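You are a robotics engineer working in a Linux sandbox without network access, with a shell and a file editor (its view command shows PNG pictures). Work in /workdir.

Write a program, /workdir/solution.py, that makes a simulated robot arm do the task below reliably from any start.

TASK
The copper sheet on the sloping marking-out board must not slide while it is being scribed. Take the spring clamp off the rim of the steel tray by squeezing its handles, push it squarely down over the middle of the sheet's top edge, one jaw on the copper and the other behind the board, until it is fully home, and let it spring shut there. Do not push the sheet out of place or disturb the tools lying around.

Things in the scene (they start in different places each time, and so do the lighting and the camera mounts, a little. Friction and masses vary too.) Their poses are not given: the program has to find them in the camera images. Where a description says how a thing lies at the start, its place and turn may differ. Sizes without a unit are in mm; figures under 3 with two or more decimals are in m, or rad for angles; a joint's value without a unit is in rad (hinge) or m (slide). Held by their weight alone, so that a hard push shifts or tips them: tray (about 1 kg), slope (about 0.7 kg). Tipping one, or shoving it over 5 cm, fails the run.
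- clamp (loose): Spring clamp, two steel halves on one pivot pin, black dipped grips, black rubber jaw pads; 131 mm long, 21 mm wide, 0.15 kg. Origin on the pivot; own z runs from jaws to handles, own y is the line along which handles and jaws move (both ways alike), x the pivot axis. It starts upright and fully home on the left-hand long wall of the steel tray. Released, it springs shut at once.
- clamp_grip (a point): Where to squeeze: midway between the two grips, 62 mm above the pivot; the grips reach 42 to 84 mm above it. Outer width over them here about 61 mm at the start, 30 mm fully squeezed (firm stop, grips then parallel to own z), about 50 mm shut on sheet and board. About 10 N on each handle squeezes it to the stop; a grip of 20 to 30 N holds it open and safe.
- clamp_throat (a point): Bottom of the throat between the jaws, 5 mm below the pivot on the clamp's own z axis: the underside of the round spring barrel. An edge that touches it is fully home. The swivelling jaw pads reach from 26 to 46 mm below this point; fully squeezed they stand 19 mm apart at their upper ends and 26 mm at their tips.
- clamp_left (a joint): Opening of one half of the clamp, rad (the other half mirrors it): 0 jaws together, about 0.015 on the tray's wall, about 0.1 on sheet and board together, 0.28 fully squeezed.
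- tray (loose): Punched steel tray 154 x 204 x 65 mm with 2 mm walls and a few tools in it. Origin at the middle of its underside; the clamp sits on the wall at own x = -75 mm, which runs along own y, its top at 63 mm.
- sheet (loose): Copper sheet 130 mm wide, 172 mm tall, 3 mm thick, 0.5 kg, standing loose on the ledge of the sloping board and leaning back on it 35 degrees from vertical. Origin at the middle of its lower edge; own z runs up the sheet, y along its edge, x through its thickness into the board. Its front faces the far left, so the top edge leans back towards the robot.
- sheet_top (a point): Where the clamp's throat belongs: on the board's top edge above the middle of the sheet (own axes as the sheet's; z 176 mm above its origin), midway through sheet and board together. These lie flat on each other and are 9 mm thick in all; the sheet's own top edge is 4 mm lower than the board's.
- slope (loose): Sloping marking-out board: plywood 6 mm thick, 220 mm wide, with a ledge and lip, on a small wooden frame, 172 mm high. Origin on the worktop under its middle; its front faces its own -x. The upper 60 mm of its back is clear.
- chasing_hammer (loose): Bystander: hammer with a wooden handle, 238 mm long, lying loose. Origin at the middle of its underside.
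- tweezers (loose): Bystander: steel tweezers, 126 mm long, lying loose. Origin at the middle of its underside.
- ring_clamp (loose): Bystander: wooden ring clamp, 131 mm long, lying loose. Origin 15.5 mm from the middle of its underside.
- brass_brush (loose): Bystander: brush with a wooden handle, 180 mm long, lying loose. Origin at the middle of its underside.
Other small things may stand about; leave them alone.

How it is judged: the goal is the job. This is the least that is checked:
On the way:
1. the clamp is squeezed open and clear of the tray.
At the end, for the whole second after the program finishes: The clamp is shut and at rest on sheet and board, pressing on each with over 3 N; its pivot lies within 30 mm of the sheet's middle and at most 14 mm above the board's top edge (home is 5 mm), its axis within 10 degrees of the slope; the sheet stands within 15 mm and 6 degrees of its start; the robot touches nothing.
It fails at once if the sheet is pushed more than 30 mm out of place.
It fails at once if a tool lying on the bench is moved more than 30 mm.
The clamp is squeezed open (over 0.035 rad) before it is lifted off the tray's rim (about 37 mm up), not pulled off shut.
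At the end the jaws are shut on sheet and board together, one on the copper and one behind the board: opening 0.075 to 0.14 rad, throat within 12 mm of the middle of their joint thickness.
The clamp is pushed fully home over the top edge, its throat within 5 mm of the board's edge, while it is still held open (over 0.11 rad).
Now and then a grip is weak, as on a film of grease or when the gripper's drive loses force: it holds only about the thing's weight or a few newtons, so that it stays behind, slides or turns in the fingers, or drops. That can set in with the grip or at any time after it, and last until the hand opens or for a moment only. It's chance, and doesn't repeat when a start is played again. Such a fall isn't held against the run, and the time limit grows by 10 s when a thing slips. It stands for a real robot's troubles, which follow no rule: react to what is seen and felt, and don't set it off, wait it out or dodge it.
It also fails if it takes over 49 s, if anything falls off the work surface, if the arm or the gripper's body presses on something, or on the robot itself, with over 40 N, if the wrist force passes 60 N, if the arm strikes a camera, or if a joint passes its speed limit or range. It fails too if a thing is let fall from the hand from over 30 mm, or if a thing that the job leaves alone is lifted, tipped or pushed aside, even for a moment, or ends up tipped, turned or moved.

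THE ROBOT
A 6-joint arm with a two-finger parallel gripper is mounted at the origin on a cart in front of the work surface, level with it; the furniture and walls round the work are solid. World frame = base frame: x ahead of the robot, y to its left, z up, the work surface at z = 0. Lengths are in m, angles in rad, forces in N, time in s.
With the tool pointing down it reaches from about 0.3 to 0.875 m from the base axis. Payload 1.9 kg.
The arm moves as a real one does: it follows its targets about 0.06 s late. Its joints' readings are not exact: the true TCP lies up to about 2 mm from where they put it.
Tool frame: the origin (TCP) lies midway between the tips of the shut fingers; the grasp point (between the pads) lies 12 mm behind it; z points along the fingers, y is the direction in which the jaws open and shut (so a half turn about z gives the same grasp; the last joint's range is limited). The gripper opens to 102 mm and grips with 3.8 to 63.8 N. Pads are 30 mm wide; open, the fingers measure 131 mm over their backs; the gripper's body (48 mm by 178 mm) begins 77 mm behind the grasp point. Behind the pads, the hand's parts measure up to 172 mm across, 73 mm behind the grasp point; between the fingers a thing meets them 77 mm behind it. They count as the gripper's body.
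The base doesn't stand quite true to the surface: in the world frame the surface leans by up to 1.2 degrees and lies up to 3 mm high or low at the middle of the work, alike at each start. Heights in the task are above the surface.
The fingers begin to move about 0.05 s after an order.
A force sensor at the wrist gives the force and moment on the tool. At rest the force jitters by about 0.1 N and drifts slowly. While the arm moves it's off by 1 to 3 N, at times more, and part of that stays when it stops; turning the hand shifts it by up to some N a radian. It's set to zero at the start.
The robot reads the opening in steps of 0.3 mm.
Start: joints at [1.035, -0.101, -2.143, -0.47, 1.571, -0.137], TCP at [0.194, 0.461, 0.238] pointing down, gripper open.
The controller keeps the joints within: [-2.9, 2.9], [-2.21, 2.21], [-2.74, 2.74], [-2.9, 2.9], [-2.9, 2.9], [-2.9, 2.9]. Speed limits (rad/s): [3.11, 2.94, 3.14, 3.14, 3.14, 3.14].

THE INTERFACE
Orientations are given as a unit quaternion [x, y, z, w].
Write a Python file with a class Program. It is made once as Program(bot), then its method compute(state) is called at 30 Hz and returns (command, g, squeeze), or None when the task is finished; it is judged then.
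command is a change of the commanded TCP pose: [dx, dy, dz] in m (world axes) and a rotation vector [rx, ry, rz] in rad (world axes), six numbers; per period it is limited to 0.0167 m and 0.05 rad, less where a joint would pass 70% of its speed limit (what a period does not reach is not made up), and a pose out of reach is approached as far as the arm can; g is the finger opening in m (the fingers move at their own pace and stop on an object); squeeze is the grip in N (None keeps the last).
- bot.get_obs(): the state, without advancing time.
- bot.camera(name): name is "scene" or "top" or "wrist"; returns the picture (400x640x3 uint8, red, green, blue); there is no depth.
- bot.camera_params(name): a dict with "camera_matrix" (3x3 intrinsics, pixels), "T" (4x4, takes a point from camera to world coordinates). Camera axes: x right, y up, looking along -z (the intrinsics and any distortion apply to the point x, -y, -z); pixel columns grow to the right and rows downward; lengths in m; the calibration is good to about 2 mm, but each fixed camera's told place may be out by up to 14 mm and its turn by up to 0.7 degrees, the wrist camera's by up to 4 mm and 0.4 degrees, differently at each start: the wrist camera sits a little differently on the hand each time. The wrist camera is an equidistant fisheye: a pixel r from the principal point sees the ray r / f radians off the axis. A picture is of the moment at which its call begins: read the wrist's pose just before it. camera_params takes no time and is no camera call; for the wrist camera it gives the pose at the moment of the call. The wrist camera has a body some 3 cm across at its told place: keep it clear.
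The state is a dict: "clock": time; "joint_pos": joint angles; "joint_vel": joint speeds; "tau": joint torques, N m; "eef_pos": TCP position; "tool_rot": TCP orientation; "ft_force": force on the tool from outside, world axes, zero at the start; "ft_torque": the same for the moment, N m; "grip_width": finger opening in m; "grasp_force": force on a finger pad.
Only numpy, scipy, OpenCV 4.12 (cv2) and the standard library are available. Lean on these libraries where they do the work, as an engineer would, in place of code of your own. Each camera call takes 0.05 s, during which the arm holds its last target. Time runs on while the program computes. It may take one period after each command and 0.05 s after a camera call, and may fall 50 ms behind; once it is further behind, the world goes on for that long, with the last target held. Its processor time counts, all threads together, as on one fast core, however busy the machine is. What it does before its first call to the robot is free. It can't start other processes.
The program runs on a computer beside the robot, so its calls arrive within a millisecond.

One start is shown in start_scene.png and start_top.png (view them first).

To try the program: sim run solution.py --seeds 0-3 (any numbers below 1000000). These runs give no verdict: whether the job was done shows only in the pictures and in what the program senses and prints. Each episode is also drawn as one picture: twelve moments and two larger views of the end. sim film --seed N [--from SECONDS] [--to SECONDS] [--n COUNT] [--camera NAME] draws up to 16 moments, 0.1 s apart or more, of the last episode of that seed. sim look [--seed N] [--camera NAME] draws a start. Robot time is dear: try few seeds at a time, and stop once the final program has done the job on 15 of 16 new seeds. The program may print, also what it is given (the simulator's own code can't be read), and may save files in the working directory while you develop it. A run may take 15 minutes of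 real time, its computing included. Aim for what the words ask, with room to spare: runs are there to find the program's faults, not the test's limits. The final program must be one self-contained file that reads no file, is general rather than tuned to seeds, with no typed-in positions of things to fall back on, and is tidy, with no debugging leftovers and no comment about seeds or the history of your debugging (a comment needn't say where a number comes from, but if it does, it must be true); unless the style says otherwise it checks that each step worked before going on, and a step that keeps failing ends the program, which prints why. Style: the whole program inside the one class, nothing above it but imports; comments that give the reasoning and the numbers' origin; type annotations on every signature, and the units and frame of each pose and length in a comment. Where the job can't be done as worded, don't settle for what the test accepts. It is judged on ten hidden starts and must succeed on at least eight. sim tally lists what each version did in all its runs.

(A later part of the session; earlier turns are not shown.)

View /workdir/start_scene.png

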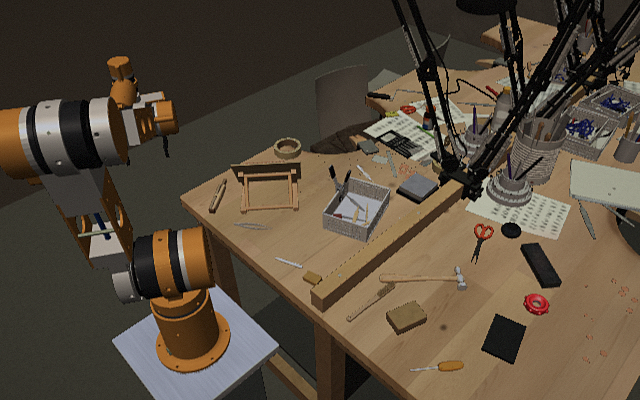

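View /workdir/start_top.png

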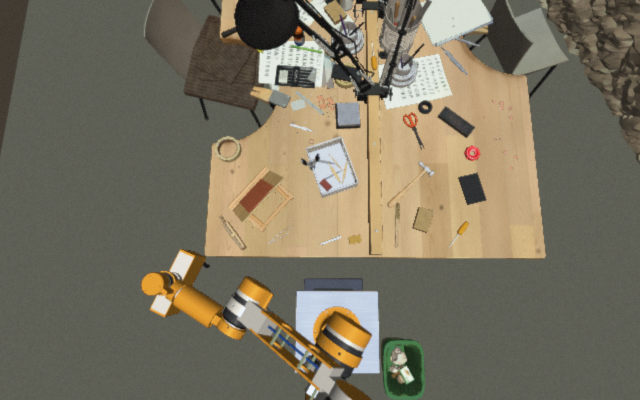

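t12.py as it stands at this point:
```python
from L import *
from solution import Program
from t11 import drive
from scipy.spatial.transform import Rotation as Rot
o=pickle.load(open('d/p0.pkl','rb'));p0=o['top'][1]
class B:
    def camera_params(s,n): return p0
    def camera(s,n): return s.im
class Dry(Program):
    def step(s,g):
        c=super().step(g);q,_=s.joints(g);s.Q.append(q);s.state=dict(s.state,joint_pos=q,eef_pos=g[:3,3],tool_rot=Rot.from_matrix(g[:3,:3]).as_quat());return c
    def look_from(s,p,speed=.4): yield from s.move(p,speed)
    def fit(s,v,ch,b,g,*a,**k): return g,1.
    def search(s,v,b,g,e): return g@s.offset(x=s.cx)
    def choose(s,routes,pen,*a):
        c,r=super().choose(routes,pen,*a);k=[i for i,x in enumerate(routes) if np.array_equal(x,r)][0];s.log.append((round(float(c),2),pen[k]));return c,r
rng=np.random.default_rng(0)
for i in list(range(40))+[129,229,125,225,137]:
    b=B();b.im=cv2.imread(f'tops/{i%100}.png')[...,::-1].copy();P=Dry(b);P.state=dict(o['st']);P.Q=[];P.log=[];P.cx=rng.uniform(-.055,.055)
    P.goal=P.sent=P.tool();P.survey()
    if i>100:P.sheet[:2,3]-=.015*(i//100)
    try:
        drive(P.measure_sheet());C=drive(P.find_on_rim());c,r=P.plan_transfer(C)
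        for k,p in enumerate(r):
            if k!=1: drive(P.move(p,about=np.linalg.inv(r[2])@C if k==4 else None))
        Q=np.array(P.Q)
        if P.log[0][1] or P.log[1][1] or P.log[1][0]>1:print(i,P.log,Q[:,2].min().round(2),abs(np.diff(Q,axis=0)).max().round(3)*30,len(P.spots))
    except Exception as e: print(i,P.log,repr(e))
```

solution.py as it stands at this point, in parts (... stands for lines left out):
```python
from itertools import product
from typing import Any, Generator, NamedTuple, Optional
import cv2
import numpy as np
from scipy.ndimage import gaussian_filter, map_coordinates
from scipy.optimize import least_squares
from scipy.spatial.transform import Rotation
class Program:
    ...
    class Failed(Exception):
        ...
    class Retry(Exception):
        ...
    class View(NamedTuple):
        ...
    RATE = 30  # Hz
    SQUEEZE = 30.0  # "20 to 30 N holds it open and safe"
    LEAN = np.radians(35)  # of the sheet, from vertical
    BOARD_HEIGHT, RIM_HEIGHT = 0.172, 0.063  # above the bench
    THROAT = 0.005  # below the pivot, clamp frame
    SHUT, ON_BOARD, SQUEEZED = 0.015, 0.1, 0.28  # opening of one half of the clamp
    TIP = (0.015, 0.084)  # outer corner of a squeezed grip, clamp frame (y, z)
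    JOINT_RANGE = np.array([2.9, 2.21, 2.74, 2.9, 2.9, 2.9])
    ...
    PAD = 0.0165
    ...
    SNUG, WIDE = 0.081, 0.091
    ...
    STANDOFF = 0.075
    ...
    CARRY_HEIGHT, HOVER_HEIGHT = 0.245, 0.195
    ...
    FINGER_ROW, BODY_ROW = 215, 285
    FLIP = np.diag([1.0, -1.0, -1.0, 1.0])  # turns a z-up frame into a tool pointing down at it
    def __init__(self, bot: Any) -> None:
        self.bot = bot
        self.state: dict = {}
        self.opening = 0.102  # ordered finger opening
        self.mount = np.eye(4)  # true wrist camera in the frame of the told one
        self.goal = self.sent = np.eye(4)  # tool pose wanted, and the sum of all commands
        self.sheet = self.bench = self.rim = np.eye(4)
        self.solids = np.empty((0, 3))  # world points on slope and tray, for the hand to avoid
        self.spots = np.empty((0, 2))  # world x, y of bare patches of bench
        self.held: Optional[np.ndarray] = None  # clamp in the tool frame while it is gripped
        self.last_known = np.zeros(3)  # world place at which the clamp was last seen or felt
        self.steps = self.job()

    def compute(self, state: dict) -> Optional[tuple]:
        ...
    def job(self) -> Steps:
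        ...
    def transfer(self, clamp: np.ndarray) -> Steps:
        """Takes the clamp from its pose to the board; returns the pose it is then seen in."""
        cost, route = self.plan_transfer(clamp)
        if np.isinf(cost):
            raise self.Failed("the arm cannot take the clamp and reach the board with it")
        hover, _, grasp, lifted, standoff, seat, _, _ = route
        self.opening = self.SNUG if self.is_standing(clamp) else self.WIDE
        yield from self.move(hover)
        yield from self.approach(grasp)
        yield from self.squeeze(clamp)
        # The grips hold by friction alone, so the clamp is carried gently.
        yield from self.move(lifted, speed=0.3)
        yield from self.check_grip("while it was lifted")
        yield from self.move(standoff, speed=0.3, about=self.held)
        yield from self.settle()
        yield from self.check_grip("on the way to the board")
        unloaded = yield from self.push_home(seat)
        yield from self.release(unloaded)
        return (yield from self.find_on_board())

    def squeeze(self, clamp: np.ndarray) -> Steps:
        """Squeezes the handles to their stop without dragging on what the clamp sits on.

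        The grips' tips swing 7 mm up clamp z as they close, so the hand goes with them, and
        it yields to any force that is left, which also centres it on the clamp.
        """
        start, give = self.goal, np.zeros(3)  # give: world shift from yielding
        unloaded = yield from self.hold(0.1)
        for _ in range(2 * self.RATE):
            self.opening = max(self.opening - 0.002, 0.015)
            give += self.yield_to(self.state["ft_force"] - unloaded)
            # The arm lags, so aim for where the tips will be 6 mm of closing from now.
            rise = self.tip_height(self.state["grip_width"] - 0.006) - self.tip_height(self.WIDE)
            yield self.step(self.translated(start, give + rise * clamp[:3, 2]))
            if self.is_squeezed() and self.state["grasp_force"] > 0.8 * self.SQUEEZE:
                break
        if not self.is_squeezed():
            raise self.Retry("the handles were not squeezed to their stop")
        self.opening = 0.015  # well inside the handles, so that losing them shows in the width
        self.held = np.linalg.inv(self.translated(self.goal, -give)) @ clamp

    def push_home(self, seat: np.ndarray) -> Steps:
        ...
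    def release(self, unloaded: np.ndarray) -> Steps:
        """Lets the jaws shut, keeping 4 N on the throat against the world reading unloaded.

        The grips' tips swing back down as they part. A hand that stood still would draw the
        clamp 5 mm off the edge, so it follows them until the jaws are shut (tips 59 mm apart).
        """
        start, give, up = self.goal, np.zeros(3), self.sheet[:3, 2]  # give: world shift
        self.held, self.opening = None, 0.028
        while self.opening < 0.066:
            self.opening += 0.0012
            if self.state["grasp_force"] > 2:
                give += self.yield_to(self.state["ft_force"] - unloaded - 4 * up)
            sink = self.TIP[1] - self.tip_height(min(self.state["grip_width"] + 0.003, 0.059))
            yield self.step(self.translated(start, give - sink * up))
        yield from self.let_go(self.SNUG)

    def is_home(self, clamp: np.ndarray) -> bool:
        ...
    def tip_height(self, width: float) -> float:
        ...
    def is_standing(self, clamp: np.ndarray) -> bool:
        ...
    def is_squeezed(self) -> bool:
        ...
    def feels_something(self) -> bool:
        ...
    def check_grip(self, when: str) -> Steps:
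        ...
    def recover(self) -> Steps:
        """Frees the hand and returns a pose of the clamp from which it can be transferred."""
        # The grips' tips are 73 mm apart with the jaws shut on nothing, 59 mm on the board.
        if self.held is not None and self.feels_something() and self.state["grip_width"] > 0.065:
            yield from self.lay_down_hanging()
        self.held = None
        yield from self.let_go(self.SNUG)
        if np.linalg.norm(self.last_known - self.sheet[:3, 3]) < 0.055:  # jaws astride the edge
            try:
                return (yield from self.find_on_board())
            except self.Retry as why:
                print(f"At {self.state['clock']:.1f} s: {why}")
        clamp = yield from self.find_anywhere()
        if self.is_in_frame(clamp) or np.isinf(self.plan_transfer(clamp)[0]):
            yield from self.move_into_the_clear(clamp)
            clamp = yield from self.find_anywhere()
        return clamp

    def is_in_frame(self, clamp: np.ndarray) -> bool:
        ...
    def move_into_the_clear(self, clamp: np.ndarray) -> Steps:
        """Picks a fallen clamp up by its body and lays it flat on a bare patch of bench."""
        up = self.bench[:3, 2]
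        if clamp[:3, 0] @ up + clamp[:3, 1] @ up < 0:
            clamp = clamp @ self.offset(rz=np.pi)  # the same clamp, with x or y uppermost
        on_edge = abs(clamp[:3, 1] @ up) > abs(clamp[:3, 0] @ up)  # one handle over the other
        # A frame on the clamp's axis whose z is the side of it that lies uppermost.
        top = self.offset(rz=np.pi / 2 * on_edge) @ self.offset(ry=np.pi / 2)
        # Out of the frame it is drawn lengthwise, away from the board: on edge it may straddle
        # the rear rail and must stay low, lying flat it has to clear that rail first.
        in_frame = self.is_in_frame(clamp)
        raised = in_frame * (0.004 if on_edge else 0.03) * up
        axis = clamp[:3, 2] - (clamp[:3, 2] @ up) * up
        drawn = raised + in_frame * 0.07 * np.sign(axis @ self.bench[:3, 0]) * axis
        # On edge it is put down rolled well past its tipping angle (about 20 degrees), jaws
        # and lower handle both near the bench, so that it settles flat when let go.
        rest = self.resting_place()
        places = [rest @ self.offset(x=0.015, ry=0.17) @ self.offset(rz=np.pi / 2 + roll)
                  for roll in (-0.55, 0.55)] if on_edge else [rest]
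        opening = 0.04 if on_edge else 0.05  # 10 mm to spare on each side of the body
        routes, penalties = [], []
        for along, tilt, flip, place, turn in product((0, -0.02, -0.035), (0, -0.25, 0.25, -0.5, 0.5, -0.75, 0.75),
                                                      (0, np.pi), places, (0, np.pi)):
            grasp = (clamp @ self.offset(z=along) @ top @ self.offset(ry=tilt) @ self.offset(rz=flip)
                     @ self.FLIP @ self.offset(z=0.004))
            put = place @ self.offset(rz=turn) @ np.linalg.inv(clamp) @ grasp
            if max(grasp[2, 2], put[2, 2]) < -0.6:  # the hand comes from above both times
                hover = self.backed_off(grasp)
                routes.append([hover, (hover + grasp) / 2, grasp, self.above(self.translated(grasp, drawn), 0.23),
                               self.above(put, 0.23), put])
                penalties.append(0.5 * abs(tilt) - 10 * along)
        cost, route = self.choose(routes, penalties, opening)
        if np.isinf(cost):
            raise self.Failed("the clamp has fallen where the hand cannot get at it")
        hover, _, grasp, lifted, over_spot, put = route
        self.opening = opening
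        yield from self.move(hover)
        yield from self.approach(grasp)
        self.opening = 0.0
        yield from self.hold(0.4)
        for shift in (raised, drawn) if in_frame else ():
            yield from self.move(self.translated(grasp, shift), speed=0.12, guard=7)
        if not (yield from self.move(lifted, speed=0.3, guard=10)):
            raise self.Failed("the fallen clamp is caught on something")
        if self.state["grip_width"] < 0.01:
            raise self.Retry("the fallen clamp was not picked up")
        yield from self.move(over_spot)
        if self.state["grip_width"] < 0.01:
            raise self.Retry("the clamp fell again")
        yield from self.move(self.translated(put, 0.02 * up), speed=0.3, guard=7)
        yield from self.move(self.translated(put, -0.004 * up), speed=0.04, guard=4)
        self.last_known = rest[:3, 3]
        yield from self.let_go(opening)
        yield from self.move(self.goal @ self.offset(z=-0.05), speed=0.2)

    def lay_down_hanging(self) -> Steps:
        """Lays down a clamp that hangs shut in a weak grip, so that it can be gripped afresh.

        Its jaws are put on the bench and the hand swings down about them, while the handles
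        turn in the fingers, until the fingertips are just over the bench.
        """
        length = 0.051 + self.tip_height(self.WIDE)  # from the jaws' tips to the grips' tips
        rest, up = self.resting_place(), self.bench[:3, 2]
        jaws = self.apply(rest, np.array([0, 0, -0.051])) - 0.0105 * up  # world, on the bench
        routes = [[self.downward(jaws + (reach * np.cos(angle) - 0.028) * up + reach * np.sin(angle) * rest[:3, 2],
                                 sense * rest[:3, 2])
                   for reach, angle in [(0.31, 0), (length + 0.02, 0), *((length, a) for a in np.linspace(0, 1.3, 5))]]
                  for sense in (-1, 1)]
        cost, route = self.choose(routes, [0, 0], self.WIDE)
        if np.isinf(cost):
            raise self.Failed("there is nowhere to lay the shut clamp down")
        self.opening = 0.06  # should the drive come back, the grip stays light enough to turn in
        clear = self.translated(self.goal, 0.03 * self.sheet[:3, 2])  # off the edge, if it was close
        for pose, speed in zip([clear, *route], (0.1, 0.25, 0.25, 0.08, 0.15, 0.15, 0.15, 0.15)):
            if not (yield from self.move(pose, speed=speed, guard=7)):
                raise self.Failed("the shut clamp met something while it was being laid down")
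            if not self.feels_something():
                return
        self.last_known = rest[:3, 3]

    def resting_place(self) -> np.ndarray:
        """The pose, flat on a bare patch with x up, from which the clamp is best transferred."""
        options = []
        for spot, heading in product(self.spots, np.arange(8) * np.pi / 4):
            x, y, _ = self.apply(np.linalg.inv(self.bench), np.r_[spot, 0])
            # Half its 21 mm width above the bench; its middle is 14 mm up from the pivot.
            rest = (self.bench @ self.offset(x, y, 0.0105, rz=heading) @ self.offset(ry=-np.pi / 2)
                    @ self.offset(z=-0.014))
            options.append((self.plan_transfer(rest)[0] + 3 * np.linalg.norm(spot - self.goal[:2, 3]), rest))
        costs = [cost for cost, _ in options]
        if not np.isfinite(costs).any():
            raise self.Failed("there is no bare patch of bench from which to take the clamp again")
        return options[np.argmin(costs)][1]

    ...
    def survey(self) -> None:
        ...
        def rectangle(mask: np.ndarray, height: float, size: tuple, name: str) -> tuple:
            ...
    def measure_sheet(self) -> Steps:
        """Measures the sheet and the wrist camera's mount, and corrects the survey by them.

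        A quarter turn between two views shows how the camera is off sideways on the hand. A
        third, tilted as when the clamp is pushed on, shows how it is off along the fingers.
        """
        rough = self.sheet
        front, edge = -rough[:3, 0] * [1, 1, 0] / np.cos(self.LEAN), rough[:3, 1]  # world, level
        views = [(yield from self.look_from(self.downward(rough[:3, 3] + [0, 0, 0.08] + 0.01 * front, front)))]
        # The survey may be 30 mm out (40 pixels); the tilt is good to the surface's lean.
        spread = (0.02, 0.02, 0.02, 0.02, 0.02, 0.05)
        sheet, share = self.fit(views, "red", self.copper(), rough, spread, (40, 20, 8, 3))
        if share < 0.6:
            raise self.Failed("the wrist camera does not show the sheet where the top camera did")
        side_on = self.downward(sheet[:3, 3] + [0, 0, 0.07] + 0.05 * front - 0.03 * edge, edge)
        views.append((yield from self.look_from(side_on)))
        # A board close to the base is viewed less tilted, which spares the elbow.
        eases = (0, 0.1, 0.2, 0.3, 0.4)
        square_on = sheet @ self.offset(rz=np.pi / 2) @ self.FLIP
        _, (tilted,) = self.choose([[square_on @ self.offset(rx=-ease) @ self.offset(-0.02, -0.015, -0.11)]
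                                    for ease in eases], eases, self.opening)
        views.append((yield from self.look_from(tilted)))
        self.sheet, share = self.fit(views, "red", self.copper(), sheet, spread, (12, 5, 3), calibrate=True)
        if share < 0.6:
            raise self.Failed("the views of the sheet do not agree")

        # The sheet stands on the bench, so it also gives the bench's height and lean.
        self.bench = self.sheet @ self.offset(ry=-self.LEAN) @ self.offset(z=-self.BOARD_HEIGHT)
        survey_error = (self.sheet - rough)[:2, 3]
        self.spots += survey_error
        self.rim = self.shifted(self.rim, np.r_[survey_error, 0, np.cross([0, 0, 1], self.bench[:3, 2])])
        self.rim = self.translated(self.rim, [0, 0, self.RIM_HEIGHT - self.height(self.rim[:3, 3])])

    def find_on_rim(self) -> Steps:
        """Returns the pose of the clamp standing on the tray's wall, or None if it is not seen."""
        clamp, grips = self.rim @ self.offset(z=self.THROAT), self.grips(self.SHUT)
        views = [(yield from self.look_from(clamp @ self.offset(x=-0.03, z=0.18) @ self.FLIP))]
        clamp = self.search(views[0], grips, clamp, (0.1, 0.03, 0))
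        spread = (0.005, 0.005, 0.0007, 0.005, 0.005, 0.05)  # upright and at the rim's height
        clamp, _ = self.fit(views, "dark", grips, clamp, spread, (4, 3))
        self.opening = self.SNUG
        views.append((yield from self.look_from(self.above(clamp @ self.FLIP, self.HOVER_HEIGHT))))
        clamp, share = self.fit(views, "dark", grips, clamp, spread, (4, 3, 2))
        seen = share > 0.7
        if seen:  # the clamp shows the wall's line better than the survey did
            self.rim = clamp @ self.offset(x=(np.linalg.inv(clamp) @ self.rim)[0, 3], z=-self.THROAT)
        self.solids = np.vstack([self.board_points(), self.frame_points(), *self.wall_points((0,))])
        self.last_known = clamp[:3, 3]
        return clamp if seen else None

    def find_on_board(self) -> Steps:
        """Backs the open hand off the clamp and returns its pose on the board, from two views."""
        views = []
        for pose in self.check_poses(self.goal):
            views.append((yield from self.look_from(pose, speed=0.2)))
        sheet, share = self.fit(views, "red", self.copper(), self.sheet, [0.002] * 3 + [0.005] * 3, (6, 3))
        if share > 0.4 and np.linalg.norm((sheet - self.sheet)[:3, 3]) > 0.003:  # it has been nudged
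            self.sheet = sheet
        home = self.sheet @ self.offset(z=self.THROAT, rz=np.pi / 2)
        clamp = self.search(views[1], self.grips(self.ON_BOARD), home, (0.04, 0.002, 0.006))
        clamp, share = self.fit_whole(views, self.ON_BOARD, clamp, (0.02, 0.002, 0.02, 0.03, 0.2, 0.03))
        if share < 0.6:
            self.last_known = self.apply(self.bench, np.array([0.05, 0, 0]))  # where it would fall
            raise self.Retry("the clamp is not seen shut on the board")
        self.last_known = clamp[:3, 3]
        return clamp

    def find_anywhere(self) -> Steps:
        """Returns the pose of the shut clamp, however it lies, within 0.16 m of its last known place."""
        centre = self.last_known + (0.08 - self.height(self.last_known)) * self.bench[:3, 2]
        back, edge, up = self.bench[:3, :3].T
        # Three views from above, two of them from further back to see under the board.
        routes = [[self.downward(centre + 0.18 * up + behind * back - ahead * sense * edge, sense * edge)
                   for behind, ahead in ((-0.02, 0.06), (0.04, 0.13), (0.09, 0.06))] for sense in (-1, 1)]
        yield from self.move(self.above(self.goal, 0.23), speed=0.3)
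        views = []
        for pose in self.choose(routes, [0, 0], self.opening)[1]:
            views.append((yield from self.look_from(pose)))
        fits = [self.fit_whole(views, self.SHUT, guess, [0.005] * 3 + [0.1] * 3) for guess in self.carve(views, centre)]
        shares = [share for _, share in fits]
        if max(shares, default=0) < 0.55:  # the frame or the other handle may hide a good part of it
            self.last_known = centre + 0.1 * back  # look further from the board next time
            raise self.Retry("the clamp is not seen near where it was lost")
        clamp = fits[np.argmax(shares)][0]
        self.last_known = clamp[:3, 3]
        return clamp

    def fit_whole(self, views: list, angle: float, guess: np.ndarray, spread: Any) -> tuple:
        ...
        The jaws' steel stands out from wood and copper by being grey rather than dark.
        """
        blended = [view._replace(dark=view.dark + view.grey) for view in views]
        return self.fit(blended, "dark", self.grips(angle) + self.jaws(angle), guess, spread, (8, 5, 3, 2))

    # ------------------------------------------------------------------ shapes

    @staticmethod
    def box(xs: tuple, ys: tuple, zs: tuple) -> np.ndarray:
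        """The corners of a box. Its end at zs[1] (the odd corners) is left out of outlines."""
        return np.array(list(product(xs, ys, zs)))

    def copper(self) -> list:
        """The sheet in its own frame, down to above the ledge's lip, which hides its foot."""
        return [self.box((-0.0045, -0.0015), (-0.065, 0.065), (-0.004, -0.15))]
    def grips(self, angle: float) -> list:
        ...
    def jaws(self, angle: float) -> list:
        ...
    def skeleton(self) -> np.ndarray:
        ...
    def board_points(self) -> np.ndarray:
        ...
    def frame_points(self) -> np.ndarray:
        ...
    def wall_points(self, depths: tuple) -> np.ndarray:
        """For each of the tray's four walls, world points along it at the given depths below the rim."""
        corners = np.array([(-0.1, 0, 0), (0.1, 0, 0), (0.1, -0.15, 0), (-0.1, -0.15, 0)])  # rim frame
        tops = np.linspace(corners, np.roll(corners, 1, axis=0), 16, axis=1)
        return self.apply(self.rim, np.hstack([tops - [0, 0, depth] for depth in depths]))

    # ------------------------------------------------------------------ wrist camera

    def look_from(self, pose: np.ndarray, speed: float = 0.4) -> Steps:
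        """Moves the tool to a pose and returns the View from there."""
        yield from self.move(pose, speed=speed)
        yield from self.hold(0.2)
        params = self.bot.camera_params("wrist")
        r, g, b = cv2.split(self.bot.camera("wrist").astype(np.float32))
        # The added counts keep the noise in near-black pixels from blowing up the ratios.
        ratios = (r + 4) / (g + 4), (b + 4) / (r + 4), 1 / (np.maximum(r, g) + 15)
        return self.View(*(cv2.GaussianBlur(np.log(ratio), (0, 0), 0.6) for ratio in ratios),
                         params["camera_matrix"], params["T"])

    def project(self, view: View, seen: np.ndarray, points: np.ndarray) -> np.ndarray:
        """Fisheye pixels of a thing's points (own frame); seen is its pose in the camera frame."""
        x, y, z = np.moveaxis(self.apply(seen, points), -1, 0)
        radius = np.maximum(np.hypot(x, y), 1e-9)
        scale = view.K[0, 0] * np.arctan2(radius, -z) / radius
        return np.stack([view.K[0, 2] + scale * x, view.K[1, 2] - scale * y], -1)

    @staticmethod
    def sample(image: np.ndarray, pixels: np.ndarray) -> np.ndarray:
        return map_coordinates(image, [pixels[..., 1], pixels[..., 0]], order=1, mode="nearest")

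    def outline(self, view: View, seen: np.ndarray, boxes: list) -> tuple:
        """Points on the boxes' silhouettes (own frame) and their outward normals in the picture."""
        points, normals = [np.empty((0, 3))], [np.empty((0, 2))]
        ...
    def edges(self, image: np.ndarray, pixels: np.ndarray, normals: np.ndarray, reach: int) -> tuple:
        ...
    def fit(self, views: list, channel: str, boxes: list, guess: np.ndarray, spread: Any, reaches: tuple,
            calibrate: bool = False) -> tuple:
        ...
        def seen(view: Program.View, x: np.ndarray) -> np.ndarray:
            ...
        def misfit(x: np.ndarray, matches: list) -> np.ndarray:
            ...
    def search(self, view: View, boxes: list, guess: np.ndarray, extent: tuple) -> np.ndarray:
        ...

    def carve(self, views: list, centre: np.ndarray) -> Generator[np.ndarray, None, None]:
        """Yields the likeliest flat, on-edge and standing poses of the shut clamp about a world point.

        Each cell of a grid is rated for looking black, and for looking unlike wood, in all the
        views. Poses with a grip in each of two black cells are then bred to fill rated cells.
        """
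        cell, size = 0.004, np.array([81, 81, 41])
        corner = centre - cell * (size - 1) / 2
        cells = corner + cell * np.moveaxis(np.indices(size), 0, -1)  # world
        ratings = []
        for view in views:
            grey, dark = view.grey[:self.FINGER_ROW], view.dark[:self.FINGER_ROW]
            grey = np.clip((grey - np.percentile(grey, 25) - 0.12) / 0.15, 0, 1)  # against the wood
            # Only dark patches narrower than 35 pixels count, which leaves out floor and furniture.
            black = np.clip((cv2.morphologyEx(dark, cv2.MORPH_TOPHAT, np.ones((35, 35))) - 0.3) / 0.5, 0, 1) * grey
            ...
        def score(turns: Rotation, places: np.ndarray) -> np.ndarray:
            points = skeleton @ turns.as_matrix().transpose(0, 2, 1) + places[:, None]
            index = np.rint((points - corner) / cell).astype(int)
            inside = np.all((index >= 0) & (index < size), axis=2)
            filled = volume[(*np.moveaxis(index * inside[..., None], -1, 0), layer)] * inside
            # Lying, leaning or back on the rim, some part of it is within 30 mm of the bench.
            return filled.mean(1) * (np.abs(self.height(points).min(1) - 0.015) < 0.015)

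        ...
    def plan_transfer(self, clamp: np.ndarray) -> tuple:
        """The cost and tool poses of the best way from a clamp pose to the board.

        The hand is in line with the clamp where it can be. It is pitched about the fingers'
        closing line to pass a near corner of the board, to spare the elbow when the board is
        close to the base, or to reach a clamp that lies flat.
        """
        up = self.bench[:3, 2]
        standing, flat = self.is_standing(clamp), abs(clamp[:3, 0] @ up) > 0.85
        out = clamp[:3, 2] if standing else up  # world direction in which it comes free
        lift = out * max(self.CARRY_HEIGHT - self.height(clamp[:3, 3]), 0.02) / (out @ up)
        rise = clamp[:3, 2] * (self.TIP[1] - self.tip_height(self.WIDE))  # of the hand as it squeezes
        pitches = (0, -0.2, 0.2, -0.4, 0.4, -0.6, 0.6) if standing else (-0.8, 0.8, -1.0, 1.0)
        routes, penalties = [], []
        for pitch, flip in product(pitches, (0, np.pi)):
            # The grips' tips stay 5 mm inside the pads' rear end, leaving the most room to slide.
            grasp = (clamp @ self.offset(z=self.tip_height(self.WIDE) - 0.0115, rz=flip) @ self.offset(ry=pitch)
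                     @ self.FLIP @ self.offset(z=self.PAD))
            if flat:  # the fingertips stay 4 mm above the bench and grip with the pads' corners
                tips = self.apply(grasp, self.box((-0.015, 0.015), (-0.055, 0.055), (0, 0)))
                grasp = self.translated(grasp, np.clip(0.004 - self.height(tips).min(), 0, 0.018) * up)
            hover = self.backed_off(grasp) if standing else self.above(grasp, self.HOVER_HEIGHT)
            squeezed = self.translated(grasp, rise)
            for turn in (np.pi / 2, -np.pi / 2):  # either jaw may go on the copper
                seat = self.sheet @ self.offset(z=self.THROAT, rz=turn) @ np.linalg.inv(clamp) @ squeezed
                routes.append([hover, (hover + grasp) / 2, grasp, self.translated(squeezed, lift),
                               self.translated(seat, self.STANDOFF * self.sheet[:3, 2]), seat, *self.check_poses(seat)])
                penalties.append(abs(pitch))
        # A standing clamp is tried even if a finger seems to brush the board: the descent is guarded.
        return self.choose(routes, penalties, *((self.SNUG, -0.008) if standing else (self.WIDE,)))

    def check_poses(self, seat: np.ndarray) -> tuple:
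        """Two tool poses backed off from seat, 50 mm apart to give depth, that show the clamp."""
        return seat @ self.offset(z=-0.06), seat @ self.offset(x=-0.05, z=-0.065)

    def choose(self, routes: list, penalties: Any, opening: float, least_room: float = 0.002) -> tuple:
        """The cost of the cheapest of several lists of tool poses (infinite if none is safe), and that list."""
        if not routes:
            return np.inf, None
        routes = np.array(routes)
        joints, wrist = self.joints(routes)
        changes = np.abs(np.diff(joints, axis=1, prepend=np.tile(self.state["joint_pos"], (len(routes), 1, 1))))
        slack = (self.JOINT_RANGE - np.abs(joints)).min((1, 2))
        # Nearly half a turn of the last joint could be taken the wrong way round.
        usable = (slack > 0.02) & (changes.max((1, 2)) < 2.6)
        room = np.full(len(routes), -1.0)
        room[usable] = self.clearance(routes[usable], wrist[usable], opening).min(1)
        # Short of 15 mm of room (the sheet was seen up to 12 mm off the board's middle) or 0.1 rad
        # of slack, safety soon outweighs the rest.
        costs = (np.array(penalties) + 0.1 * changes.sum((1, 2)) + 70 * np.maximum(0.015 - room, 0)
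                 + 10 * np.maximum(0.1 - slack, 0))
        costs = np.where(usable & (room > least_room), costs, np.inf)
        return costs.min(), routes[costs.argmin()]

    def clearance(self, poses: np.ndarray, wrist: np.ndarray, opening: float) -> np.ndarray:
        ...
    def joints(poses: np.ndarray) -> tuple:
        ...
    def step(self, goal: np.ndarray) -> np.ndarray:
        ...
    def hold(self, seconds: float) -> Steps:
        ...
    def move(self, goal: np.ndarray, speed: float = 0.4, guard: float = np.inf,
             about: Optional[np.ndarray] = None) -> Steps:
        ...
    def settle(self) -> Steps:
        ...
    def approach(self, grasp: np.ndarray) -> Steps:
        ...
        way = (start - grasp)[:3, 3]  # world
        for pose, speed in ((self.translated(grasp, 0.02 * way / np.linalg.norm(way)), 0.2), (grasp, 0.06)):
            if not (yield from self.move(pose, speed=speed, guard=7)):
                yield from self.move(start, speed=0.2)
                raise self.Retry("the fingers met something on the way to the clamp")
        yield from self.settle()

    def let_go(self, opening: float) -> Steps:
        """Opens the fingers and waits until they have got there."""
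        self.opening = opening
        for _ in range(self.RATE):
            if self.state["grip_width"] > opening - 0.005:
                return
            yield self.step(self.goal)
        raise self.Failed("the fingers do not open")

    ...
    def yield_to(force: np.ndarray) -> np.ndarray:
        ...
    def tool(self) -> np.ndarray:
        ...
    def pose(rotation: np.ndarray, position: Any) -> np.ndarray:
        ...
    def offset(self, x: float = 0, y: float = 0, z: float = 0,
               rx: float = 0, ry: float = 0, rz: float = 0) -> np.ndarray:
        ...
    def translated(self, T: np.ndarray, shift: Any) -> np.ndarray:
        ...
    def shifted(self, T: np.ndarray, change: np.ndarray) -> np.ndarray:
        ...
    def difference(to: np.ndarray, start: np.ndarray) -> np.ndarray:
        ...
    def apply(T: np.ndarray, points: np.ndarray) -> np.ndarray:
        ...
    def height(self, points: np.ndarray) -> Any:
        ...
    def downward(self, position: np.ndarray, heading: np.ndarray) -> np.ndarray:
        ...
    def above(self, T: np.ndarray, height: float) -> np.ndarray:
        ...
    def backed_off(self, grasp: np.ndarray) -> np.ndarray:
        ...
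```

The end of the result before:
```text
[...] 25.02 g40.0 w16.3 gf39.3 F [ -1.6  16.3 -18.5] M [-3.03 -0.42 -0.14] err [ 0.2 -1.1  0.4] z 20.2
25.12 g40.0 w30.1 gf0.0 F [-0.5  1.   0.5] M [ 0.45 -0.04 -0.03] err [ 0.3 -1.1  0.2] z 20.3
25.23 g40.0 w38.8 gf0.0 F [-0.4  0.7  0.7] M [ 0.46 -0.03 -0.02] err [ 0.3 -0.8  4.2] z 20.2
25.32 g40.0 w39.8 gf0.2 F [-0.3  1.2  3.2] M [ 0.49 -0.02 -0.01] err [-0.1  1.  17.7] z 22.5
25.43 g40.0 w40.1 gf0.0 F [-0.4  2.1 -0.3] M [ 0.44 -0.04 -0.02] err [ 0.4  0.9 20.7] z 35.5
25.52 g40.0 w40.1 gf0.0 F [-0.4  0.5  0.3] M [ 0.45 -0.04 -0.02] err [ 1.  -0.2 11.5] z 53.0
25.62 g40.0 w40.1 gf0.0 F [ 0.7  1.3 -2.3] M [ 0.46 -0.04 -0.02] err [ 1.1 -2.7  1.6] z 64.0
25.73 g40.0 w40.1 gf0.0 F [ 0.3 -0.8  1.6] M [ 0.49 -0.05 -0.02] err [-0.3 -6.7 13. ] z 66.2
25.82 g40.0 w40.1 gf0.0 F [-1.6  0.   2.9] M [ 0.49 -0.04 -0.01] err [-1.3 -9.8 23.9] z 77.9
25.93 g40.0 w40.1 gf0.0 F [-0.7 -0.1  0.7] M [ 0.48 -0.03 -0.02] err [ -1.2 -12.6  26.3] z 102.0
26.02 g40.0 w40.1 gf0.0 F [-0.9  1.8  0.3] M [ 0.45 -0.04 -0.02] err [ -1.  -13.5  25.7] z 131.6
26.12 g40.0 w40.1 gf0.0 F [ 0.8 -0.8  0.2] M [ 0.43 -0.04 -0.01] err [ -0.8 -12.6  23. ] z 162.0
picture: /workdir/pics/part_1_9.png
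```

```bash
cd /workdir; python3 - <<'E'
s=open('solution.py').read()
def rep(a,b,n=1):
    global s
    assert s.count(a)==n,(a,s.count(a))
    s=s.replace(a,b)
def between(a,b,new):
    global s
    i=s.index(a);j=s.index(b,i);s=s[:i]+new+s[j:]
rep("hover, _, grasp, lifted, standoff, seat, _, _ = route","hover, _, grasp, lifted, standoff, seat, _ = route")
rep("""                               self.translated(seat, self.STANDOFF * self.sheet[:3, 2]), seat, *self.check_poses(seat)])""",
"""                               self.translated(seat, self.STANDOFF * self.sheet[:3, 2]), seat, self.backed_off(seat)])""")
between("    def check_poses","    def choose",'''    def plan_board_views(self, sheet: np.ndarray, places: list) -> np.ndarray:
        """Tool poses looking down the sheet, at places (x, y, z) in the frame of a tool on its edge.

        A board close to the base is viewed from nearer the vertical, which spares the elbow.
        """
        options = list(product((0, 0.1, 0.2, 0.3), (np.pi / 2, -np.pi / 2)))
        routes = [[sheet @ self.offset(ry=-ease) @ self.offset(rz=turn) @ self.FLIP @ self.offset(*place)
                   for place in places] for ease, turn in options]
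        return self.choose(routes, [ease for ease, _ in options], self.opening)[1]

''')
between("        # A board close to the base is viewed less","        views.append((yield from self.look_from(tilted","""        tilted, = self.plan_board_views(sheet, [(-0.02, -0.015, -0.11)])
""")
rep("""        views = []
        for pose in self.check_poses(self.goal):
""","""        yield from self.move(self.backed_off(self.goal), speed=0.2)
        views = []
        for pose in self.plan_board_views(self.sheet, [(0, 0, -0.13), (-0.05, 0, -0.13)]):
""")
rep("self.look_from(pose, speed=0.2)","self.look_from(pose)")
rep("def look_from(self, pose: np.ndarray, speed: float = 0.4)","def look_from(self, pose: np.ndarray)")
rep("yield from self.move(pose, speed=speed)\n        yield from self.hold(0.2)","yield from self.move(pose)\n        yield from self.hold(0.2)")
rep("        if share < 0.6:\n            self.last_known = self.apply","        if share < 0.55:\n            self.last_known = self.apply")
# search volume
rep("""        centre = self.last_known + (0.08 - self.height(self.last_known)) * self.bench[:3, 2]
        back, edge, up = self.bench[:3, :3].T
""","""        back, edge, up = self.bench[:3, :3].T
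        centre = self.last_known - self.height(self.last_known) * up  # world, on the bench
""")
rep("centre + 0.18 * up + behind","centre + 0.26 * up + behind")
rep("(0.04, 0.13)","(0.04, 0.12)")
rep("""        cell, size = 0.004, np.array([81, 81, 41])
        corner = centre - cell * (size - 1) / 2
""","""        cell, size = 0.004, np.array([81, 81, 48])  # as high as a clamp that is nearly off the rim
        corner = centre - [0.16, 0.16, 0]
""")
rep("""            # Lying, leaning or back on the rim, some part of it is within 30 mm of the bench.
            return filled.mean(1) * (np.abs(self.height(points).min(1) - 0.015) < 0.015)
""","""            # Some part of it is within 30 mm of the bench, unless it stands on the rim.
            lowest, upright = self.height(points).min(1), turns.apply([0, 0, 1])[:, 2] > 0.9
            return filled.mean(1) * (lowest > 0) * (lowest < np.where(upright, self.RIM_HEIGHT, 0.03))
""")
rep("""        fits = [self.fit_whole(views, self.SHUT, guess, [0.005] * 3 + [0.1] * 3) for guess in self.carve(views, centre)]
""","""        # A clamp that stayed behind is still on the rim, drawn up by less than 40 mm.
        stayed = self.search(views[0], self.grips(self.SHUT), self.on_rim @ self.offset(z=0.018), (0.01, 0.002, 0.018))
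        fits = [self.fit_whole(views, self.SHUT, guess, [0.005] * 3 + [0.1] * 3)
                for guess in (stayed, *self.carve(views, centre))]
""")
rep("        self.sheet = self.bench = self.rim = np.eye(4)\n","        self.sheet = self.bench = self.rim = np.eye(4)\n        self.on_rim = np.eye(4)  # the clamp as it was first found\n")
rep("        self.last_known = clamp[:3, 3]\n        return clamp if seen","        self.on_rim, self.last_known = clamp, clamp[:3, 3]\n        return clamp if seen")
# gentle fingers
between("    def let_go","    @staticmethod\n    def yield_to",'''    def move_fingers(self, opening: float) -> Steps:
        """Orders the fingers to an opening at 0.12 m/s, under half their own pace, and lets them catch up."""
        width = self.state["grip_width"]
        for self.opening in np.linspace(width, opening, int(abs(opening - width) / 0.004) + 2)[1:]:
            yield self.step(self.goal)
        yield from self.hold(0.1)

''')
s=s.replace("self.let_go(","self.move_fingers(")
rep("""        self.opening = 0.0
        yield from self.hold(0.4)
""","""        yield from self.move_fingers(0)
""")
rep("""        self.last_known = rest[:3, 3]
        yield from self.move_fingers(opening)
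""","""        self.last_known = rest[:3, 3]
        yield from self.move(self.translated(self.goal, 0.004 * up))  # room for the lower finger to open
        yield from self.move_fingers(opening)
""")
rep("""        self.held = None
        yield from self.move_fingers(self.SNUG)
""","""        self.held = None
        if self.feels_something():
            yield from self.move_fingers(self.SNUG)
        self.opening = self.SNUG
""")
between("        length = 0.051","    def resting_place",'''        rest, up = self.resting_place(), self.bench[:3, 2]
        jaws = self.apply(rest, np.array([-0.0105, 0, -0.051]))  # world place for the jaws' tips
        length = 0.051 + self.tip_height(self.WIDE)  # from there to the grips' tips, 28 mm inside the pads

        def hand(sense: int, radius: float, angle: float) -> np.ndarray:
            """The tool pose that holds the grips' tips at a radius and an angle from upright."""
            tips = jaws + radius * (np.cos(angle) * up + np.sin(angle) * rest[:3, 2])
            return self.downward(tips - 0.028 * up, sense * rest[:3, 2])

        ways = {sense: [hand(sense, 0.31, 0), hand(sense, length, 0), hand(sense, length, 1.3)] for sense in (-1, 1)}
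        sense = min(ways, key=lambda sense: self.choose([ways[sense]], [0], self.WIDE)[0])
        self.opening = 0.06  # should the drive come back, the grip stays light enough to turn in
        clear = self.translated(self.goal, 0.03 * self.sheet[:3, 2])  # off the edge, if it was close
        for pose in (clear, hand(sense, 0.31, 0), hand(sense, length + 0.03, 0)):
            if not (yield from self.move(pose, speed=0.25, guard=7)):
                raise self.Failed("the shut clamp met something on its way to the bench")
            if not self.feels_something():
                return
        yield from self.move(hand(sense, length, 0), speed=0.04, guard=3)
        radius = self.height(self.goal[:3, 3]) + 0.028  # longer if it has slid in the fingers
        for angle in np.linspace(0, 1.3, 6)[1:]:
            if not (yield from self.move(hand(sense, radius, angle), speed=0.15, guard=15)):
                raise self.Failed("the shut clamp met something while it was being laid down")
        self.last_known = rest[:3, 3]

''')
rep("""        ways = {sense: [hand(sense, 0.31, 0), hand(sense, length, 0), hand(sense, length, 1.3)] for sense in (-1, 1)}
        sense = min(ways, key=lambda sense: self.choose([ways[sense]], [0], self.WIDE)[0])
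""","""        costs = {sense: self.choose([[hand(sense, length, 0), hand(sense, length, 1.3)]], [0], self.WIDE)[0]
                 for sense in (-1, 1)}
        sense = min(costs, key=costs.get)
        if np.isinf(costs[sense]):
            raise self.Failed("there is nowhere to lay the shut clamp down")
""")
open('solution.py','w').write(s)
E
echo "[('d/r_22048957.pkl',[6,7,8]),('d/r_22048957.pkl',[9,10,11]),('d/r_22048957.pkl',[12,13,14]),('d/r_22026491.pkl',[6,7,8]),('d/r_22026491.pkl',[9,10,11])]" > more.txt; python3 t13.py | head -15; sed -i 's/def look_from(s,p,speed=.4): yield from s.move(p,speed)/def look_from(s,p): yield from s.move(p)/; s/^        Q=np.array(P.Q)/        drive(P.find_on_board());Q=np.array(P.Q)/; s/    def search(s,v,b,g,e)/    def fit_whole(s,v,a,g,sp): return g,1.\n    def search(s,v,b,g,e)/' t12.py; python3 t12.py
```

```text
d/r_21857770.pkl [0.4927 0.2541] 0.031 [ 0.02 -0.92  0.39] [0.38, 0.71, 0.66, 0.68] 1.35 True
d/r_21862060.pkl [0.4885 0.3015] 0.0248 [-0.94  0.06 -0.34] [0.13, 0.86, 0.87, 0.65] 1.15 True
d/r_21866355.pkl [0.4647 0.2722] 0.0332 [-0.01 -0.92  0.39] [0.3, 0.25, 0.75, 0.75] 1.09 True
d/r_21979380.pkl [0.6405 0.2772] 0.0136 [1.   0.07 0.02] [0.28, 0.84, 0.92, 0.31] 1.15 False
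d/r_21979380.pkl [0.6407 0.2765] 0.0116 [ 0.99 -0.07  0.09] [0.28, 0.88, 0.23, 0.31] 1.23 False
d/r_21979380.pkl [0.4369 0.0801] 0.0107 [1.   0.02 0.07] [0.29, 0.94, 0.45, 0.28] 1.14 False
d/r_21979380.pkl [0.4369 0.08  ] 0.011 [1.   0.02 0.06] [0.27, 0.93, 0.44, 0.24] 1.32 False
d/r_21996606.pkl [0.5066 0.2631] 0.0332 [0.01 0.93 0.38] [0.18, 0.09, 0.64, 0.45] 1.18 True
d/r_21798540.pkl [0.5714 0.1173] 0.0673 [0.01 0.01 1.  ] [0.85, 0.87, 0.5, 0.85] 1.23 False
d/r_21816173.pkl [0.6038 0.0884] 0.0684 [ 0.03 -0.01  1.  ] [0.83, 0.31, 0.47, 0.59] 1.31 False
d/r_22048957.pkl [0.5187 0.0861] 0.0896 [-0.01 -0.01  1.  ] [0.87, 0.52, 0.33, 0.87] 1.08 False
d/r_22048957.pkl [0.5193 0.087 ] 0.0885 [0.01 0.   1.  ] [0.82, 0.18, 0.25, 0.58] 1.18 False
d/r_22048957.pkl [0.5189 0.0872] 0.0917 [-0.02 -0.02  1.  ] [0.85, 0.4, 0.32, 0.84] 1.11 False
d/r_22026491.pkl [0.5067 0.2633] 0.0337 [-0.01 -0.93  0.38] [0.18, 0.1, 0.63, 0.46] 1.13 True
d/r_22026491.pkl [0.4168 0.1048] 0.0089 [ 1.   -0.05  0.08] [0.22, 0.87, 0.4, 0.27] 1.13 False
25 [(0.33, 0.1), (1.09, 0.2), (0.31, 0.1)] -2.65 1.71 4
29 [(0.3, 0.1), (1.71, 0.6), (0.55, 0.2)] -2.63 1.77 4
33 [(0.26, 0), (0.87, 0.2), (0.12, 0)] -2.56 1.68 4
34 [(0.28, 0), (0.93, 0.2), (0.2, 0)] -2.61 1.71 4
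129 [(0.37, 0.2), (1.95, 0.6), (0.57, 0.2)] -2.66 1.68 4
229 [(0.37, 0.2), (2.29, 0.6), (0.58, 0.2)] -2.7 1.68 4
125 [(0.33, 0.1), (1.45, 0.4), (0.48, 0.2)] -2.63 1.68 4
225 [(0.39, 0.2), (1.47, 0.4), (0.49, 0.2)] -2.64 1.71 4
```

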